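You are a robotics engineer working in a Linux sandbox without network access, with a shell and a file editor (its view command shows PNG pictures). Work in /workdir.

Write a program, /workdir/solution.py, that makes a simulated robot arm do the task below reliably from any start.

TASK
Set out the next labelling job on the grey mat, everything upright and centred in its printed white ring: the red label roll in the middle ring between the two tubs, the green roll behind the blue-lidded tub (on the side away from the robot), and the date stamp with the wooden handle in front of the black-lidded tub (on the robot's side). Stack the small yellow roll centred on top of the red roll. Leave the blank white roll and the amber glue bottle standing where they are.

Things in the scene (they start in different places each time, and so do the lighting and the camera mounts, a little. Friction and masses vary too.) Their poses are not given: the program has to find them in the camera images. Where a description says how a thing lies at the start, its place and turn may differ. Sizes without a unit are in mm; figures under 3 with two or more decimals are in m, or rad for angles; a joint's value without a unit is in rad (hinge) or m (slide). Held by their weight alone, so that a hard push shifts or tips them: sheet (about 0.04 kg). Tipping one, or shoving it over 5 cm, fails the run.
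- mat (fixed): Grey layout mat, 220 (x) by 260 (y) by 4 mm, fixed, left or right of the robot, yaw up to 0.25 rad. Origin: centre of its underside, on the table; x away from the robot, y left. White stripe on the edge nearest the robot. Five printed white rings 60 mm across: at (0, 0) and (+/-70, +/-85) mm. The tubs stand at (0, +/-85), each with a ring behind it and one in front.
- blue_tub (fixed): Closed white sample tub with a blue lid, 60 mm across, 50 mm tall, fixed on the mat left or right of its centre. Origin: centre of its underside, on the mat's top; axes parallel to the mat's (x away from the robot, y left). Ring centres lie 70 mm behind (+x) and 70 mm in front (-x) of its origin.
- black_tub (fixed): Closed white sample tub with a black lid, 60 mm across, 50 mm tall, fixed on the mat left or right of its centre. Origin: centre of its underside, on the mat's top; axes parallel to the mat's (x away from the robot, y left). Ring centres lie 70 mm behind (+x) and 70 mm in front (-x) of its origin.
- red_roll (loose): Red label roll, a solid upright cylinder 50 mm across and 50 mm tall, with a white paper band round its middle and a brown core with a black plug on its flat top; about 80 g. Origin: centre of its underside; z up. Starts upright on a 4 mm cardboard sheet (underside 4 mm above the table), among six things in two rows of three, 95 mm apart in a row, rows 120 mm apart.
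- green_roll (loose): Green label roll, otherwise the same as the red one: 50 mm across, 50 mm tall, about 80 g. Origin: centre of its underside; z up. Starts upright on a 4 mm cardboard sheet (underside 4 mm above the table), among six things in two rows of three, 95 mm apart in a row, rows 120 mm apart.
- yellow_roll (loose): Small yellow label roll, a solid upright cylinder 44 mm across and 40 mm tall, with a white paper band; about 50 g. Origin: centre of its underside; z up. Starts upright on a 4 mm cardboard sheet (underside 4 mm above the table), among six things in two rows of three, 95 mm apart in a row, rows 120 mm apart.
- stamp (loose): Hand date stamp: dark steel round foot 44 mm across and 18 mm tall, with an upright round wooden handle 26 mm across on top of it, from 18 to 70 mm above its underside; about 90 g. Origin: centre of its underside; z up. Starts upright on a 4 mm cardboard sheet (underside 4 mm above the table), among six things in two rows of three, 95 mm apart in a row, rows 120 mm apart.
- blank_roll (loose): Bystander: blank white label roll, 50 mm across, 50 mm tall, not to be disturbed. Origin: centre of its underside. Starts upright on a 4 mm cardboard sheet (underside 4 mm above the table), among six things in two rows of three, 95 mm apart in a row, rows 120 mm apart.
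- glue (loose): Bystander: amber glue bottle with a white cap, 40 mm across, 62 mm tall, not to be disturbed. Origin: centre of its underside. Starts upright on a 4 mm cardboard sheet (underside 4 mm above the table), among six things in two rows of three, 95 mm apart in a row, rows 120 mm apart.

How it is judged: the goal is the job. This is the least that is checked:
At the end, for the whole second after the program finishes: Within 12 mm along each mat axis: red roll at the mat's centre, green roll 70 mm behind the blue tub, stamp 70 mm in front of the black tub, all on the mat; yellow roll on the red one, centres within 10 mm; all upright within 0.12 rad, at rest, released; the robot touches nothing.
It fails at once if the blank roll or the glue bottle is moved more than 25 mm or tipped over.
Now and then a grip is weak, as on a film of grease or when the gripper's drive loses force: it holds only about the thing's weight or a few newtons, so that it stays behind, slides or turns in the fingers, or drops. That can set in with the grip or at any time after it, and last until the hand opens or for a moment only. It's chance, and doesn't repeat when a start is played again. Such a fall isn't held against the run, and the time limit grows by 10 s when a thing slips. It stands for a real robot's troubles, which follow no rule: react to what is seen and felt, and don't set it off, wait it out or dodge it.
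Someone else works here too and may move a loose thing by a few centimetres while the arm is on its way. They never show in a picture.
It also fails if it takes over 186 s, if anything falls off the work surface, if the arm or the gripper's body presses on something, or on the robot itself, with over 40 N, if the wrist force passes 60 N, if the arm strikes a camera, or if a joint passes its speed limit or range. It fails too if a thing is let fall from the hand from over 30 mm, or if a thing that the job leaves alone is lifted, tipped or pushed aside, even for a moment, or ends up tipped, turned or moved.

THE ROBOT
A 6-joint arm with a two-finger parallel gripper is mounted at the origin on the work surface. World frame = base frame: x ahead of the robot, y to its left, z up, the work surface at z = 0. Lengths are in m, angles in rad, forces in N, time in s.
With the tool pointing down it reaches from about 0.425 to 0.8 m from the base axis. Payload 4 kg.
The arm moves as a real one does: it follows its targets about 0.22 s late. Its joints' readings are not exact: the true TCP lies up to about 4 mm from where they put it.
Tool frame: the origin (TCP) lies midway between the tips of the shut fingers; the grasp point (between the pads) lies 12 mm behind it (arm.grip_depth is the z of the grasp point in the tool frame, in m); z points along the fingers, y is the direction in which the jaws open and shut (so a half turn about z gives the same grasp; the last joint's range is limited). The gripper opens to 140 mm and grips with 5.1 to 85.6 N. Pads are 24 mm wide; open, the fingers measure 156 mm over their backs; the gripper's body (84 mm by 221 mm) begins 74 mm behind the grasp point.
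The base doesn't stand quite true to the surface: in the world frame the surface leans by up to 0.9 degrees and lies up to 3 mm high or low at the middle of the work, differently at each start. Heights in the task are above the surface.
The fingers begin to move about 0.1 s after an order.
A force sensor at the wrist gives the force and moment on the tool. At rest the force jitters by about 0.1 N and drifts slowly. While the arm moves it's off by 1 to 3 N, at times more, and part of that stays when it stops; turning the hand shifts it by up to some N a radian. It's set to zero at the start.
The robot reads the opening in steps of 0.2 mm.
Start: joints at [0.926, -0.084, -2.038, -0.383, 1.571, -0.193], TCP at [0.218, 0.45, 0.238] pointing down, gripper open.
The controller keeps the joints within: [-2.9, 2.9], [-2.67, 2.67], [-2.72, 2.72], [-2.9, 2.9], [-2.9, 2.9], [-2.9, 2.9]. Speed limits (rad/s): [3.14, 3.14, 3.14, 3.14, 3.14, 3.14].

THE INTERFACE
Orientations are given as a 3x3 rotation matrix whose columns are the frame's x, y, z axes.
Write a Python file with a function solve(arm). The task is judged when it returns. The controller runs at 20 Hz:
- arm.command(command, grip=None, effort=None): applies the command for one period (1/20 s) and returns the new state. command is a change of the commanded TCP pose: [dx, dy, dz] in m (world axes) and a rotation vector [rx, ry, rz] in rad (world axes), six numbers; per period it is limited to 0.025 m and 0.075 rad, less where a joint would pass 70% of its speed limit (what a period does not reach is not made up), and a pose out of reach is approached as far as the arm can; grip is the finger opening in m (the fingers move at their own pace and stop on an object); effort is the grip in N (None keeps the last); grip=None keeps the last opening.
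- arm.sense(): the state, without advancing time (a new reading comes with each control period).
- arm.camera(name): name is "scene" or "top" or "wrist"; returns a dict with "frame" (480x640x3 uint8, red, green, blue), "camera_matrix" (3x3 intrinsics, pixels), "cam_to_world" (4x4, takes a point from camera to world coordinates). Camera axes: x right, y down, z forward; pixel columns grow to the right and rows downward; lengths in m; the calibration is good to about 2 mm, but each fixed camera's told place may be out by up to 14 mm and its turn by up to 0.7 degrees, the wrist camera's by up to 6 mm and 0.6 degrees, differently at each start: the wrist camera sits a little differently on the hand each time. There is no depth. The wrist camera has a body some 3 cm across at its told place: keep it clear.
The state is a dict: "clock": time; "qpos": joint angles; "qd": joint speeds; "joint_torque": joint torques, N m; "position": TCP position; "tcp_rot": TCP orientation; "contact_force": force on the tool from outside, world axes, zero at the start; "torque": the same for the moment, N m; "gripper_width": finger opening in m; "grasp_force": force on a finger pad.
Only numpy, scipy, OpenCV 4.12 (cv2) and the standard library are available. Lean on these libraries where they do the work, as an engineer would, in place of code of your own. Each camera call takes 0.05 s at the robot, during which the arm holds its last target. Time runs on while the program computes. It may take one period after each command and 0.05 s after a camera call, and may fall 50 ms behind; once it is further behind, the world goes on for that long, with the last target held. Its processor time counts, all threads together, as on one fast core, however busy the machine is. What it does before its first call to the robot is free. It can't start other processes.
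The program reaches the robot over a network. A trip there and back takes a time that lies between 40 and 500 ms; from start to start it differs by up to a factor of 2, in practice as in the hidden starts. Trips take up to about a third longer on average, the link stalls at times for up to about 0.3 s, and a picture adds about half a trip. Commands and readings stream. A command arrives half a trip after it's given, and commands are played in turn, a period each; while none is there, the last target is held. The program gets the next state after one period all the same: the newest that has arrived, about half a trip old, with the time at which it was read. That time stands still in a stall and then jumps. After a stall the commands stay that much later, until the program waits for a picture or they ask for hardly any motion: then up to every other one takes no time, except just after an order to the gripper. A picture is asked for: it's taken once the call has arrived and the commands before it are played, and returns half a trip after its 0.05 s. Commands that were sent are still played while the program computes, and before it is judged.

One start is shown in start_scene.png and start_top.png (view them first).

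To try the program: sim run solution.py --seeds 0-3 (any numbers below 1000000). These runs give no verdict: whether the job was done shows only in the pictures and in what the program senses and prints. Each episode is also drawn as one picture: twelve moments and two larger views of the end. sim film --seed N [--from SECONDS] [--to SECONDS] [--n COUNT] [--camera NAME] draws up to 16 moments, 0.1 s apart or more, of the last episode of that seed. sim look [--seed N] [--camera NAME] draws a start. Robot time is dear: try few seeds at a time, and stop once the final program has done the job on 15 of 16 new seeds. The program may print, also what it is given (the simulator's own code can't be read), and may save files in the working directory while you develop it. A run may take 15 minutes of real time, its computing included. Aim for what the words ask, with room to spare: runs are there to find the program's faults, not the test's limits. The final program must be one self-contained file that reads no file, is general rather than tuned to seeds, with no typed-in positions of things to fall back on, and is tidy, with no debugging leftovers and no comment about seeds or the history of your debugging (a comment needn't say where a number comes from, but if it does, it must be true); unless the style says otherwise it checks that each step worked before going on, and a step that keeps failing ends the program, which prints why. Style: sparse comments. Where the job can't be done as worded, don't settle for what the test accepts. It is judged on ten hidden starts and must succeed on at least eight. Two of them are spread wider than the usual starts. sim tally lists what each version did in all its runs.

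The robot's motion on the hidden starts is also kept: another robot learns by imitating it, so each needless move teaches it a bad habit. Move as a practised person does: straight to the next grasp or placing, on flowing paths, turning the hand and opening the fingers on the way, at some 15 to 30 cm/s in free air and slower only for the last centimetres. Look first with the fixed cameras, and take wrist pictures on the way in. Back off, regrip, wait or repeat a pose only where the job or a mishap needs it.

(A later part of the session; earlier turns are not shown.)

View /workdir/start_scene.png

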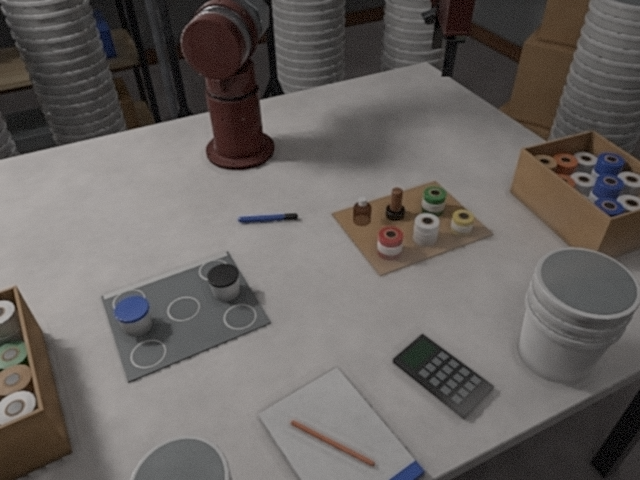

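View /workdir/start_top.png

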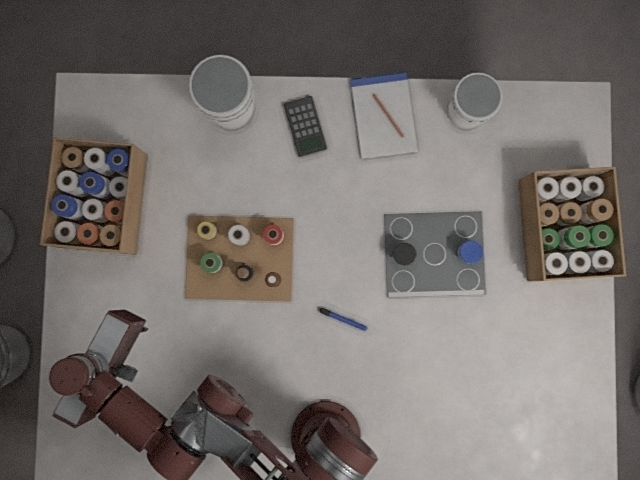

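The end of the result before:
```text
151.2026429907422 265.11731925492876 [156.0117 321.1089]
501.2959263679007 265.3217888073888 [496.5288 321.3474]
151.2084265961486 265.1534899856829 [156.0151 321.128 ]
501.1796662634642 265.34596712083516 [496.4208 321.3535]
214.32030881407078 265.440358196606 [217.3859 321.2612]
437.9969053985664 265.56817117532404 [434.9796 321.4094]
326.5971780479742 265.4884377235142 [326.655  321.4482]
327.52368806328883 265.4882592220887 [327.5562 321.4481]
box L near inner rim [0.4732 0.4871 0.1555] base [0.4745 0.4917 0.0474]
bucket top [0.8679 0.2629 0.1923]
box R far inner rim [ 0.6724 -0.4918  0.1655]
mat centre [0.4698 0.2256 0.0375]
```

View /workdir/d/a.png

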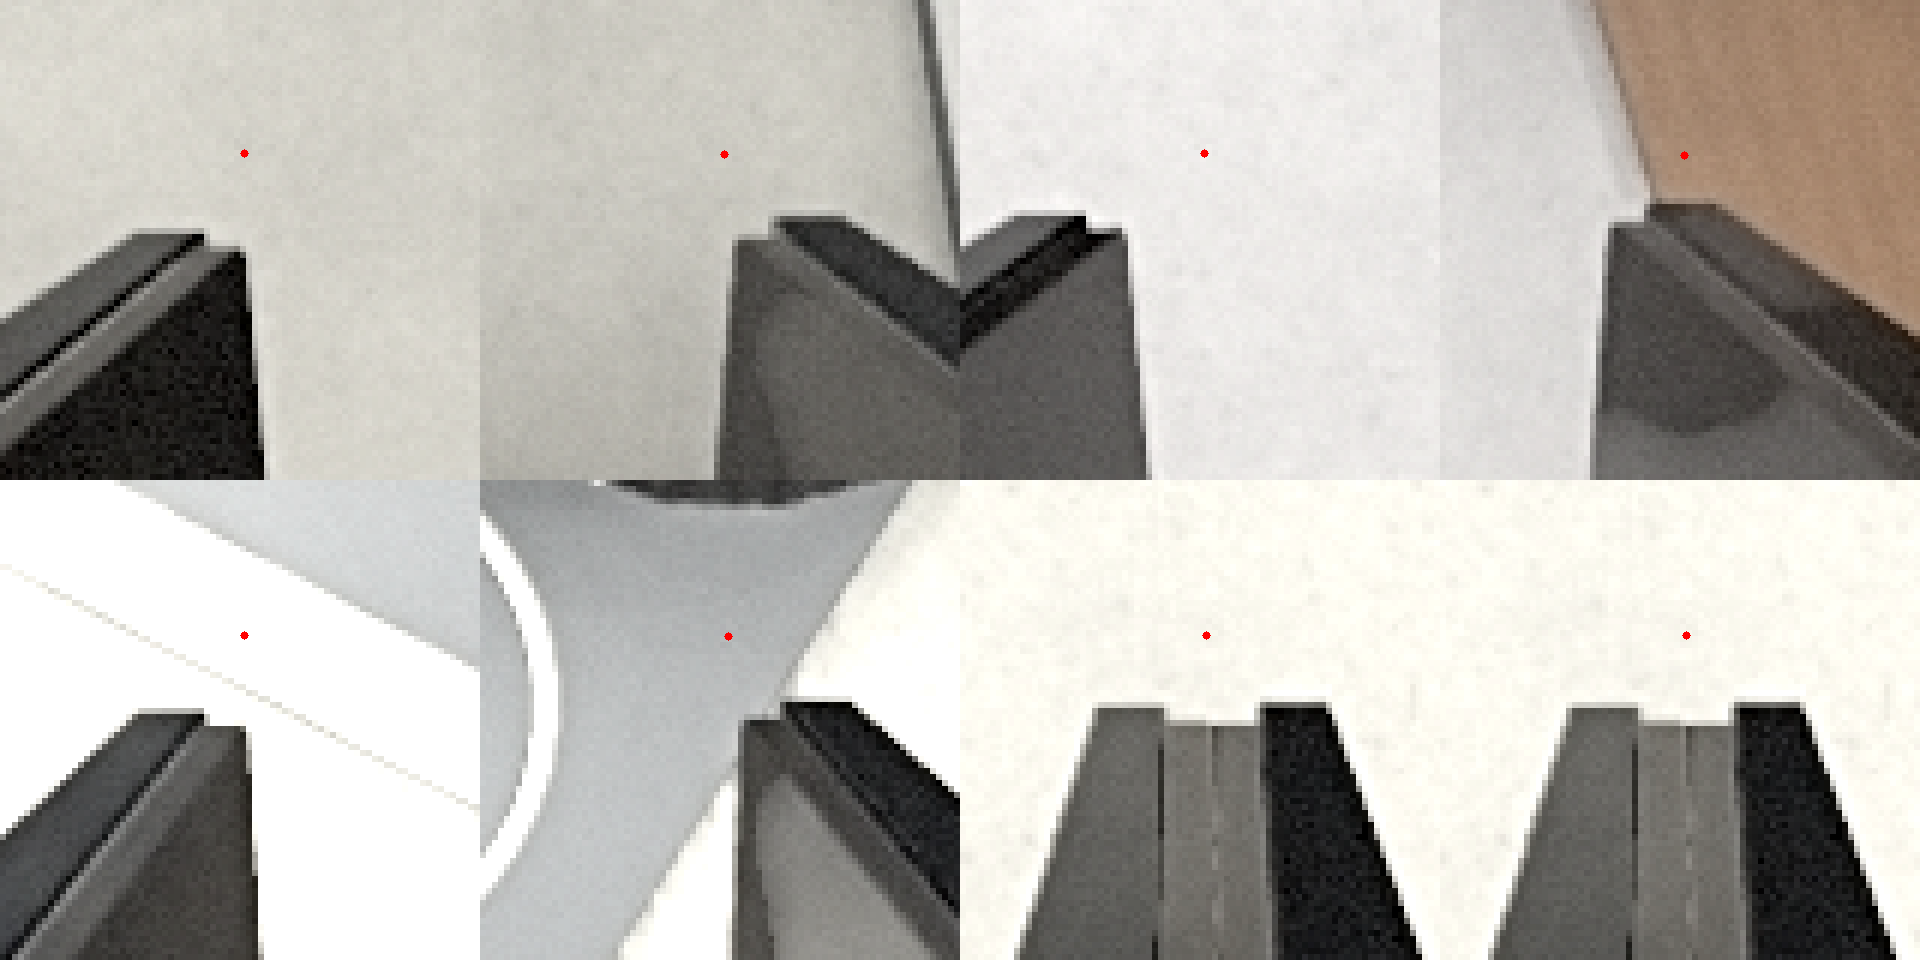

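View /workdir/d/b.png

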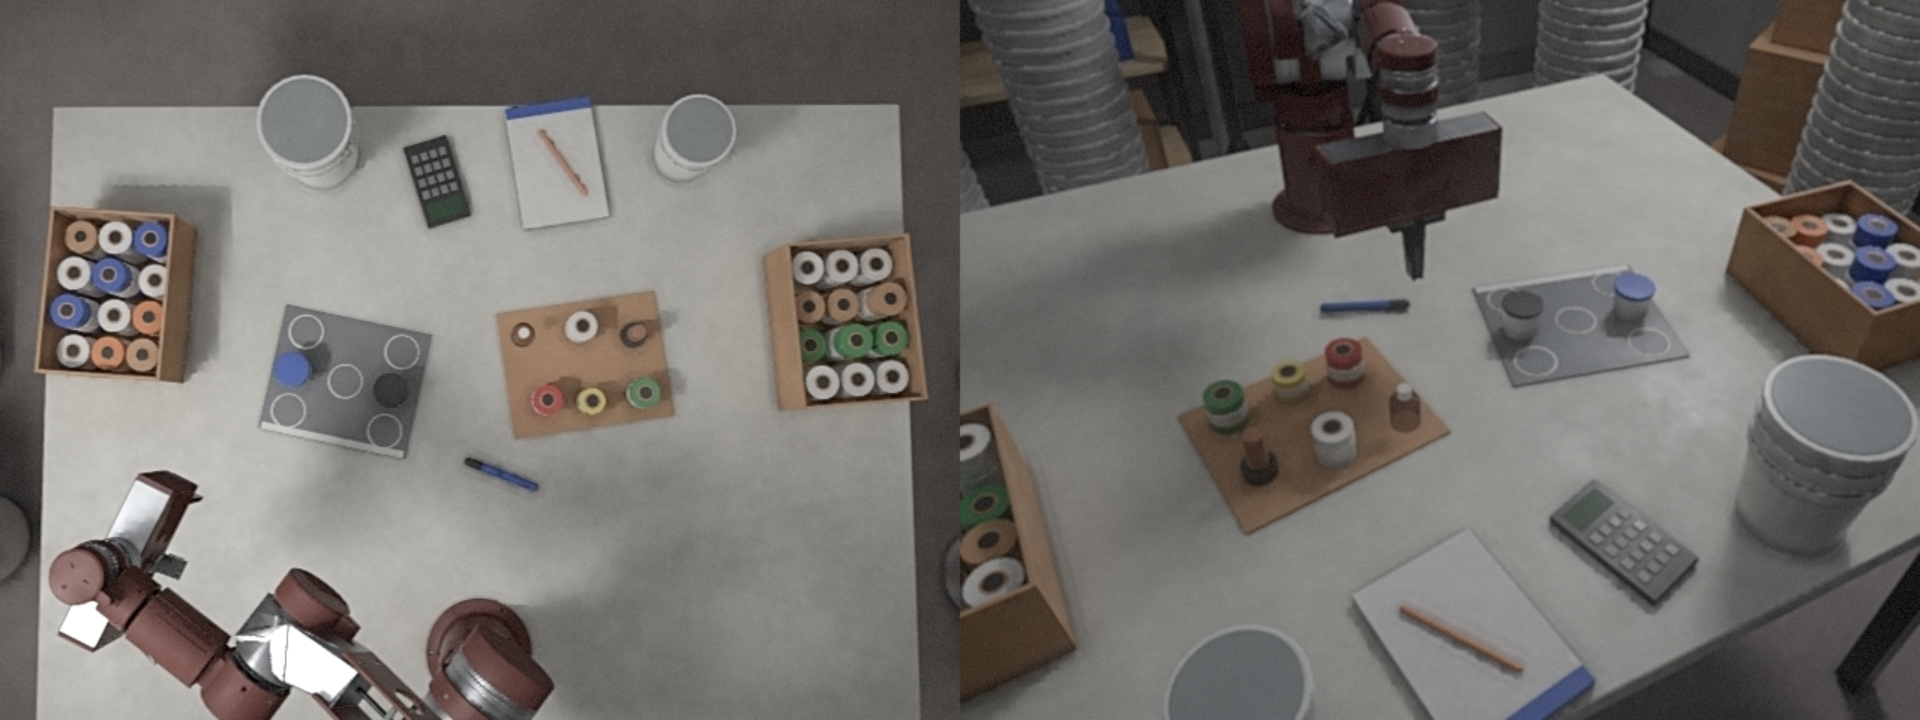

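```bash
cd /workdir; for i in $(seq 10 39); do p=$(sim look --seed $i --camera wrist | cut -d' ' -f2); mv $p looks/wr_$i.png; done
cat > p1.py <<'E'
"""Set out the labelling job: find things with the top camera, refine with the wrist camera."""
from collections import namedtuple

import cv2
import numpy as np
from scipy.ndimage import uniform_filter1d
from scipy.optimize import least_squares
from scipy.spatial.transform import Rotation

cv2.setNumThreads(1)

# radius, height; grip: width between the pads; tips: fingertips above the underside
Kind = namedtuple("Kind", "radius height grip tips")
KINDS = {
    "red": Kind(0.025, 0.050, 0.050, 0.016),
    "green": Kind(0.025, 0.050, 0.050, 0.016),
    "yellow": Kind(0.022, 0.040, 0.044, 0.012),
    "blank": Kind(0.025, 0.050, None, None),
    "stamp": Kind(0.022, 0.070, 0.026, 0.030),
    "glue": Kind(0.020, 0.062, None, None),
}
FOOT_HEIGHT = 0.018
BOARD = 0.004
SHEET_SIZE = (0.22, 0.28)
RINGS = np.array([[0, 0, 0], [.07, .085, 0], [.07, -.085, 0], [-.07, .085, 0], [-.07, -.085, 0]])
RING_RADIUS = 0.030
TUB_Y, TUB_RADIUS, TUB_HEIGHT = 0.085, 0.031, 0.050
TIP_CORNER = 0.0095
CELL = 0.002
UP = np.array([0.0, 0.0, 1.0])


class Failure(Exception):
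    pass


def turn(rotvec):
    return Rotation.from_rotvec(rotvec).as_matrix()


def transform(rot, pos):
    pose = np.eye(4)
    pose[:3, :3], pose[:3, 3] = rot, pos
    return pose


def apply(pose, points):
    return points @ pose[:3, :3].T + pose[:3, 3]


def ramp(x, low, high):
    return np.clip((x - low) / (high - low), 0, 1)


def spokes(count):
    a = np.arange(count) * 2 * np.pi / count
    return np.c_[np.cos(a), np.sin(a), np.zeros(count)]


# ---------------------------------------------------------------- pictures

class View:
    """A white-balanced picture with its pose and a mask of the usable pixels."""

    def __init__(self, frame, matrix, pose):
        self.matrix, self.pose = matrix, pose
        self.mask = np.ones(frame.shape[:2], np.float32)
        few = frame[::8, ::8].reshape(-1, 3).astype(np.float32)
        grey = few[(np.ptp(few, axis=1) < 0.18 * few.max(axis=1)) & (few.max(axis=1) > 70)]
        tint = np.median(grey / grey.mean(axis=1, keepdims=True), axis=0) if len(grey) > 50 else 1
        self.image = cv2.GaussianBlur(frame.astype(np.float32) / np.float32(tint), (0, 0), 0.6)

    def project(self, points):
        q = (points - self.pose[:3, 3]) @ self.pose[:3, :3] @ self.matrix.T
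        return q[..., :2] / q[..., 2:]

    def sample(self, image, px):
        return cv2.remap(image, px.astype(np.float32), None, cv2.INTER_LINEAR)

    def hide(self, points, margin=4):
        hull = cv2.convexHull(np.int32(np.round(self.project(points))))
        cv2.fillConvexPoly(self.mask, hull, 0)
        cv2.polylines(self.mask, [hull], True, 0, 2 * margin)


class Plan:
    """A view resampled on a level plane: rows run along world x, columns along y."""

    def __init__(self, view, centre, half, z):
        cells = np.int32(np.broadcast_to(half, 2) / CELL)
        self.corner, self.z = np.asarray(centre[:2]) - cells * CELL, z
        grid = np.array([[0, CELL, self.corner[0]], [CELL, 0, self.corner[1]], [0, 0, z], [0, 0, 1]])
        warp = view.matrix @ np.linalg.inv(view.pose)[:3] @ grid
        size = (2 * int(cells[1]) + 1, 2 * int(cells[0]) + 1)
        flags = cv2.INTER_LINEAR | cv2.WARP_INVERSE_MAP
        self.seen = np.float32(cv2.warpPerspective(view.mask, warp, size, flags=flags) > 0.99)
        r, g, b = cv2.split(np.log(cv2.warpPerspective(view.image, warp, size, flags=flags) + 10))
        self.light, self.r, self.rg, self.gb = g, r, r - g, g - b

    def colour(self, name):
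        rg, gb = self.rg, self.gb
        if name == "red":
            return ramp(rg - 1.3 * np.abs(gb), 0.08, 0.25)
        if name == "green":
            return ramp(np.minimum(-rg, 2 * gb), 0.06, 0.2)
        if name == "yellow":
            return ramp(gb - 1.5 * np.abs(rg), 0.04, 0.18)
        if name == "blue":
            return ramp(-gb, 0.12, 0.3)
        if name == "brown":
            return ramp(np.minimum(rg, gb), 0.03, 0.1) * ramp(rg - 1.6 * gb, 0.2, 0.1)
        return ramp(np.abs(rg) + np.abs(gb), 0.3, 0.12)

    def mean(self, values, inner, outer):
        """Mean over the visible part of an annulus round each cell."""
        n = int(outer / CELL) + 1
        radius = np.hypot(*np.mgrid[-n:n + 1, -n:n + 1]) * CELL
        kernel = np.float32(ramp(radius - inner, -CELL, 0) * ramp(radius - outer, CELL, 0))
        total, share = (cv2.filter2D(v, -1, kernel / kernel.sum(), borderType=cv2.BORDER_CONSTANT)
                        for v in (values * self.seen, self.seen))
        return total / np.maximum(share, 1e-3), share

    def xy(self, cells):
        return self.corner + np.asarray(cells) * CELL

    def grid(self):
        return self.xy(np.moveaxis(np.indices(self.seen.shape), 0, -1))

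    def peak(self, score):
        cell = np.unravel_index(np.argmax(score), score.shape)
        return self.xy(cell), float(score[cell])


def likeness(view, name, centre, half):
    """Map of how well an upright thing, standing at the height of centre, fits each place."""
    kind = KINDS[name]
    top = Plan(view, centre, np.add(half, 0.036), centre[2] + kind.height)
    if name == "stamp":
        foot = Plan(view, centre, np.add(half, 0.036), centre[2] + FOOT_HEIGHT)
        wood, share = top.mean(top.colour("brown"), 0, 0.010)
        steel = foot.mean(foot.colour("grey"), 0.015, 0.020)[0]
        dark = foot.mean(foot.r, 0.026, 0.032)[0] - foot.mean(foot.r, 0.015, 0.020)[0]
        lone = wood - top.mean(top.colour("brown"), 0.017, 0.024)[0]
        score = wood * np.sqrt(steel.clip(0)) * (0.9 * np.tanh(2.5 * dark.clip(0)) + 0.5 * lone)
    elif name == "glue":
        cap, share = top.mean(top.colour("grey"), 0, 0.007)
        bright = top.mean(top.light, 0, 0.007)[0] - top.mean(top.light, 0.013, 0.018)[0]
        score = cap * np.tanh(3 * bright) * (1 - top.mean(top.colour("grey"), 0.013, 0.018)[0])
    else:
        colour = top.colour(name)
        face, share = top.mean(colour, 0.64 * kind.radius, kind.radius - 0.003)
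        around = top.mean(colour, kind.radius + 0.004, kind.radius + 0.009)[0]
        if name == "blank":
            bright = top.mean(top.light, 0.016, 0.022)[0] - top.mean(top.light, 0, 0.008)[0]
            score = face * (0.5 + 0.5 * np.tanh(2 * bright)) - 0.5 * around
        else:
            score = face - top.mean(colour, 0, 0.009)[0] - 0.5 * around
    return top, score * ramp(share, 0.3, 0.6)


def find_sheet(view):
    """Pose of the cardboard sheet, and the outline of all other cardboard (the stock boxes)."""
    plan = Plan(view, (0.55, 0), (0.32, 0.70), BOARD)
    brown = plan.colour("brown")
    coarse = cv2.resize(brown[:-1, :-1], None, fx=1 / 2, fy=1 / 2, interpolation=cv2.INTER_AREA)
    offsets = np.moveaxis(np.mgrid[-50:51, -50:51], 0, -1) * 2 * CELL
    best = (-np.inf,)
    for yaw in np.arange(-0.8, 0.8, 0.08):
        out = (np.abs(offsets @ turn(yaw * UP)[:2, :2]) - np.divide(SHEET_SIZE, 2)).max(axis=-1)
        inside, rim = out < 0, (out > 0.004) & (out < 0.02)
        score = cv2.filter2D(coarse, -1, inside / inside.sum() - 0.5 * rim / rim.sum())
        cell = np.unravel_index(np.argmax(score), score.shape)
        best = max(best, (score[cell], yaw, cell))
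    if best[0] < 0.45:
        raise Failure("the cardboard sheet is not in sight")
    sheet = transform(turn(best[1] * UP), [*plan.xy(2 * np.array(best[2]) + 0.5), BOARD])
    rest = np.uint8((brown > 0.5) & (beyond_sheet(sheet, plan.grid()) > 0.008))
    rest = cv2.morphologyEx(rest, cv2.MORPH_OPEN, np.ones((5, 5), np.uint8))
    contours = cv2.findContours(rest, cv2.RETR_EXTERNAL, cv2.CHAIN_APPROX_NONE)[0]
    walls = [plan.xy(c[::3, 0, ::-1]) for c in contours if cv2.contourArea(c) * CELL ** 2 > 0.002]
    return sheet, np.vstack(walls + [np.empty((0, 2))])


def beyond_sheet(sheet, xy):
    return (np.abs((xy - sheet[:2, 3]) @ sheet[:2, :2]) - np.divide(SHEET_SIZE, 2)).max(axis=-1)


def find_things(view, sheet):
    places = {}
    for name in KINDS:
        plan, score = likeness(view, name, sheet[:3, 3], 0.19)
        grid = plan.grid()
        score[beyond_sheet(sheet, grid) > 0] = 0
        for other in places.values():
            score[np.linalg.norm(grid - other[:2], axis=-1) < 0.04] = 0
        xy, quality = plan.peak(score)
        if quality < 0.12:
            raise Failure(f"the {name} one is not on the sheet")
        places[name] = np.r_[xy, BOARD]
        Q[name] = quality
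    return places


def find_mat(view, centre, half, yaws):
    """Pose of the mat's top from the pattern of its five rings, and how well it fits."""
    plan = Plan(view, centre, np.add(half, 0.16), centre[2])
    lines = cv2.morphologyEx(plan.light, cv2.MORPH_TOPHAT, np.ones((5, 5), np.uint8)).clip(0, 0.3)
    ring, share = plan.mean(lines, RING_RADIUS, RING_RADIUS)
    ring = (ring - plan.mean(lines, 0.018, 0.023)[0]) * share
    reach = int(0.13 / CELL)
    rows, cols = np.subtract(ring.shape, 2 * reach)
    best = (-np.inf,)
    for yaw in yaws:
        shifts = reach + np.int32(np.round(RINGS @ turn(yaw * UP).T / CELL))
        score = sum(ring[i:i + rows, j:j + cols] for i, j, _ in shifts)
        cell = np.unravel_index(np.argmax(score), score.shape)
        best = max(best, (score[cell], yaw, cell))
    return transform(turn(best[1] * UP), [*plan.xy(np.add(best[2], reach)), centre[2]]), best[0]


def blue_side(view, mat):
    blue = []
    for side in (1, -1):
        lid = apply(mat, np.array([0, side * TUB_Y, TUB_HEIGHT]))
        blue.append(Plan(view, lid, 0.016, lid[2]).colour("blue").mean())
    if abs(blue[0] - blue[1]) < 0.2:
        raise Failure("cannot tell the blue lid from the black one")
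    return 1 if blue[0] > blue[1] else -1


def fit_outline(view, outline, spread, reaches, line=False):
    """Fit a model to the edges (or bright lines) of a picture.

    outline(x) gives world points and their outward directions, spread the prior on x.
    Returns x and, for each point, whether it is visible and whether it lies on an edge.
    """
    x = np.zeros(len(spread))
    for reach in reaches:
        points, outward = outline(x)
        px = view.project(points)
        normal = view.project(points + 1e-4 * outward) - px
        normal /= np.linalg.norm(normal, axis=1, keepdims=True)
        steps = np.arange(-reach - 2, reach + 2.1, 0.5)
        probes = px[:, None] + steps[:, None] * normal[:, None]
        profile = view.sample(view.image, probes)
        visible = view.sample(view.mask, probes).min(axis=1) > 0.99
        if line:
            grey = profile.mean(axis=2)
            strength = grey[:, 4:-4] - np.maximum(grey[:, :-8], grey[:, 8:])
        else:
            strength = np.linalg.norm(profile[:, 6:-2] - profile[:, 2:-6], axis=2)
        steps = steps[4:-4]
        best = np.argmax(strength * (1 - 0.5 * (steps / reach) ** 2), axis=1)
        near = np.abs(steps - steps[best][:, None]) <= 1
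        peak = (strength * near).max(axis=1)
        weight = near * (strength - 0.5 * peak[:, None]).clip(1e-6)
        found = px + normal * ((weight @ steps) / weight.sum(axis=1))[:, None]
        used = visible & (peak > (4 if line else 10))

        def misfit(x):
            return ((view.project(outline(x)[0]) - found) * normal).sum(axis=1)

        x = least_squares(lambda x: np.r_[misfit(x)[used], x / spread], x, x_scale=spread,
                          loss="cauchy", f_scale=max(0.8, reach / 4), max_nfev=8).x
    return x, visible, used & (np.abs(misfit(x)) < 1.2)


def fit_mat(view, mat, spread):
    rim = np.tile(spokes(36), (len(RINGS), 1))
    points = np.repeat(RINGS, 36, axis=0) + RING_RADIUS * rim

    def moved(x):
        return mat @ transform(turn(x[3:]), x[:3])

    x, _, good = fit_outline(view, lambda x: (apply(moved(x), points), rim @ mat[:3, :3].T),
                             np.array(spread), (8, 4, 2), line=True)
    return moved(x), int(good.sum())


def fit_thing(view, name, place, spread, pivot=None):
    """Underside centre of a thing, its lean about pivot, and the share of its outline found."""
    kind, rim = KINDS[name], spokes(48)
    sight = view.pose[:3, 3] - place
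    facing = rim @ sight > kind.radius
    if name == "stamp":
        circles = [(kind.radius, np.where(facing, 0, FOOT_HEIGHT), True),
                   (kind.grip / 2, kind.height, True),
                   (kind.grip / 2, FOOT_HEIGHT, facing)]
    else:
        circles = [(kind.radius, kind.height, True),
                   (CORE[name], kind.height, True),
                   (kind.radius, 0, facing)]
    points = np.vstack([(FACETS * r * rim + np.outer(z * np.ones(len(rim)), UP))[keep & (rim[:, 2] == 0)]
                        for r, z, keep in circles]) - kind.height * UP
    outward = points * [1, 1, 0]
    axis = np.zeros(3) if pivot is None else pivot

    def outline(x):
        return place + kind.height * UP + x[:3] + points @ turn(x[3] * axis).T, outward

    x, visible, good = fit_outline(view, outline, np.array(spread), (8, 4, 2))
    base = place + x[:3] + kind.height * (UP - turn(x[3] * axis) @ UP)
    DBG.append((outline(x)[0], visible, good))
    return base, x[3], good.sum() / max(visible.sum(), 50)


def calibrate_wrist(view, tcp, opening):
    """Pose of the wrist camera on the hand, corrected by where it sees the fingertips."""
    tip = [([x, 0, 0], [0, -1, 0]) for x in np.linspace(-0.007, 0.007, 8)]
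    tip += [([TIP_CORNER, y, 0], [1, 0, 0]) for y in np.linspace(0.004, 0.0065, 8)]
    points, outward = np.array(tip).transpose(1, 0, 2)
    points = points + [0, opening / 2, 0]
    points, outward = (np.vstack([v, v * [1, -1, 1]]) for v in (points, outward))
    shifts = np.mgrid[-10:11, -10:11, -8:9:2].reshape(3, -1).T * 0.001
    grey = np.log(view.image.mean(axis=2) + 20)
    outer, inner = (view.sample(grey, view.project(apply(tcp, points + d * outward + shifts[:, None])))
                    for d in (0.001, -0.001))
    contrast = (outer - inner).clip(-0.1, 0.5).reshape(len(shifts), 4, -1).mean(axis=2)
    shift = shifts[np.argmax(contrast.sum(axis=1) + contrast.min(axis=1))]

    def moved(x):
        return transform(turn(x[3] * UP), shift + x[:3])

    x, _, good = fit_outline(view, lambda x: (apply(tcp @ moved(x), points), outward @ tcp[:3, :3].T),
                             np.array([0.003, 0.003, 0.004, 0.006]), (3, 2))
    Q['cal'] = (shift + x[:3], x[3], good.mean())
    told = np.linalg.inv(tcp) @ view.pose
    return np.linalg.inv(moved(x)) @ told if good.mean() > 0.6 else told


Q = {}
DBG = []
CORE = dict(red=0.014, green=0.014, yellow=0.014)
FACETS = 1.0
E
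cat > t1.py <<'E'
from p1 import *
import pickle,glob,time
np.set_printoptions(precision=4,suppress=True,linewidth=200)
log,pics=pickle.load(open('d/ex0.pkl','rb'))
top=pics[0][1]
ims=[]
for i in range(10,50):
    f=cv2.imread(f'looks/top_{i}.png')[...,::-1].copy();t=time.process_time()
    v=View(f,top['camera_matrix'],top['cam_to_world'])
    sh,walls=find_sheet(v);pl=find_things(v,sh);mat,q=find_mat(v,np.array([.55,0,BOARD]),(.2,.42),np.arange(-.6,.6,.025));b=blue_side(v,mat)
    print(i,{k:round(x,2) for k,x in Q.items()},round(q,2),b,sh[:2,3],mat[:2,3],round(time.process_time()-t,2))
    im=cv2.resize(f[...,::-1],None,fx=1.5,fy=1.5)
    P=lambda p:tuple(np.int32(v.project(p)*1.5+.75))
    for k,p in pl.items(): cv2.putText(im,k[:2],P(p+UP*KINDS[k].height),0,.5,(0,255,255),1);cv2.circle(im,P(p+UP*KINDS[k].height),2,(0,0,255),-1)
    for r in RINGS: cv2.circle(im,P(apply(mat,r)),2,(0,0,255),-1)
    cv2.circle(im,P(apply(mat,np.array([0,b*.085,.05]))),3,(0,255,255),-1)
    for w in walls: cv2.circle(im,P(np.r_[w,0]),1,(0,255,0),-1)
    ims.append(im[230:490,150:810])
for k in (0,1): cv2.imwrite(f'd/{"ab"[k]}.png',np.vstack([np.hstack((ims+ims)[j:j+3]) for j in range(21*k,21*k+21,3)]))
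c,s=pics[1][1:3];T=transform(s['tcp_rot'],s['position']);A=[]
for i in range(10,40):
    f=cv2.imread(f'looks/wr_{i}.png')[...,::-1].copy()
    calibrate_wrist(View(f,c['camera_matrix'],c['cam_to_world']),T,.1404);print(i,Q['cal']);A.append(Q['cal'][0])
print(np.mean(A,0),np.std(A,0))
E
python3 t1.py
```

View /workdir/d/a.png

View /workdir/d/b.png

```text
10 {'red': 0.49, 'green': 0.85, 'yellow': 0.3, 'blank': 0.9, 'stamp': 0.4, 'glue': 0.97} 0.66 -1 [ 0.551 -0.293] [0.578 0.096] 0.25
11 {'red': 0.6, 'green': 0.92, 'yellow': 0.31, 'blank': 0.92, 'stamp': 0.39, 'glue': 0.97} 0.75 -1 [ 0.527 -0.249] [0.53 0.27] 0.23
12 {'red': 0.57, 'green': 0.91, 'yellow': 0.43, 'blank': 0.83, 'stamp': 0.42, 'glue': 0.98} 0.86 1 [0.535 0.311] [ 0.51  -0.134] 0.22
13 {'red': 0.79, 'green': 0.7, 'yellow': 0.36, 'blank': 0.88, 'stamp': 0.47, 'glue': 0.88} 0.6 1 [0.515 0.143] [ 0.498 -0.312] 0.23
14 {'red': 0.49, 'green': 0.92, 'yellow': 0.35, 'blank': 0.96, 'stamp': 0.59, 'glue': 0.97} 0.76 1 [0.499 0.095] [ 0.46  -0.252] 0.22
15 {'red': 0.83, 'green': 0.63, 'yellow': 0.44, 'blank': 0.82, 'stamp': 0.61, 'glue': 0.89} 0.67 -1 [ 0.543 -0.145] [0.54  0.198] 0.23
16 {'red': 0.56, 'green': 0.93, 'yellow': 0.27, 'blank': 0.95, 'stamp': 0.35, 'glue': 0.97} 0.6 1 [0.471 0.215] [ 0.456 -0.334] 0.24
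17 {'red': 0.73, 'green': 0.89, 'yellow': 0.37, 'blank': 0.75, 'stamp': 0.41, 'glue': 0.93} 0.77 1 [ 0.531 -0.177] [0.544 0.236] 0.24
18 {'red': 0.54, 'green': 0.86, 'yellow': 0.28, 'blank': 0.92, 'stamp': 0.5, 'glue': 0.96} 0.66 -1 [0.511 0.147] [ 0.5   -0.174] 0.23
19 {'red': 0.8, 'green': 0.87, 'yellow': 0.33, 'blank': 0.84, 'stamp': 0.37, 'glue': 0.92} 0.64 -1 [0.571 0.147] [ 0.566 -0.228] 0.22
20 {'red': 0.4, 'green': 0.93, 'yellow': 0.23, 'blank': 0.88, 'stamp': 0.45, 'glue': 0.98} 0.62 1 [0.483 0.191] [ 0.46  -0.196] 0.22
21 {'red': 0.5, 'green': 0.91, 'yellow': 0.13, 'blank': 0.85, 'stamp': 0.47, 'glue': 0.97} 0.71 1 [ 0.483 -0.173] [0.484 0.272] 0.24
22 {'red': 0.52, 'green': 0.9, 'yellow': 0.37, 'blank': 0.77, 'stamp': 0.5, 'glue': 0.96} 1.01 -1 [0.551 0.195] [ 0.558 -0.216] 0.26
23 {'red': 0.63, 'green': 0.88, 'yellow': 0.3, 'blank': 0.96, 'stamp': 0.6, 'glue': 0.98} 0.54 -1 [ 0.471 -0.225] [0.49  0.196] 0.24
24 {'red': 0.77, 'green': 0.76, 'yellow': 0.51, 'blank': 0.96, 'stamp': 0.45, 'glue': 0.97} 0.72 1 [0.559 0.107] [ 0.538 -0.276] 0.23
25 {'red': 0.82, 'green': 0.74, 'yellow': 0.35, 'blank': 0.76, 'stamp': 0.49, 'glue': 0.91} 0.45 1 [ 0.571 -0.117] [0.566 0.184] 0.24
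26 {'red': 0.55, 'green': 0.84, 'yellow': 0.36, 'blank': 0.87, 'stamp': 0.41, 'glue': 0.97} 0.66 -1 [ 0.579 -0.217] [0.566 0.176] 0.24
27 {'red': 0.33, 'green': 0.78, 'yellow': 0.35, 'blank': 0.97, 'stamp': 0.54, 'glue': 0.97} 0.57 1 [0.583 0.087] [ 0.584 -0.248] 0.24
Traceback (most recent call last):
  File "/workdir/t1.py", line 10, in <module>
    sh,walls=find_sheet(v);pl=find_things(v,sh);mat,q=find_mat(v,np.array([.55,0,BOARD]),(.2,.42),np.arange(-.6,.6,.025));b=blue_side(v,mat)
                              ~~~~~~~~~~~^^^^^^
  File "/workdir/p1.py", line 198, in find_things
    raise Failure(f"the {name} one is not on the sheet")
p1.Failure: the yellow one is not on the sheet
```

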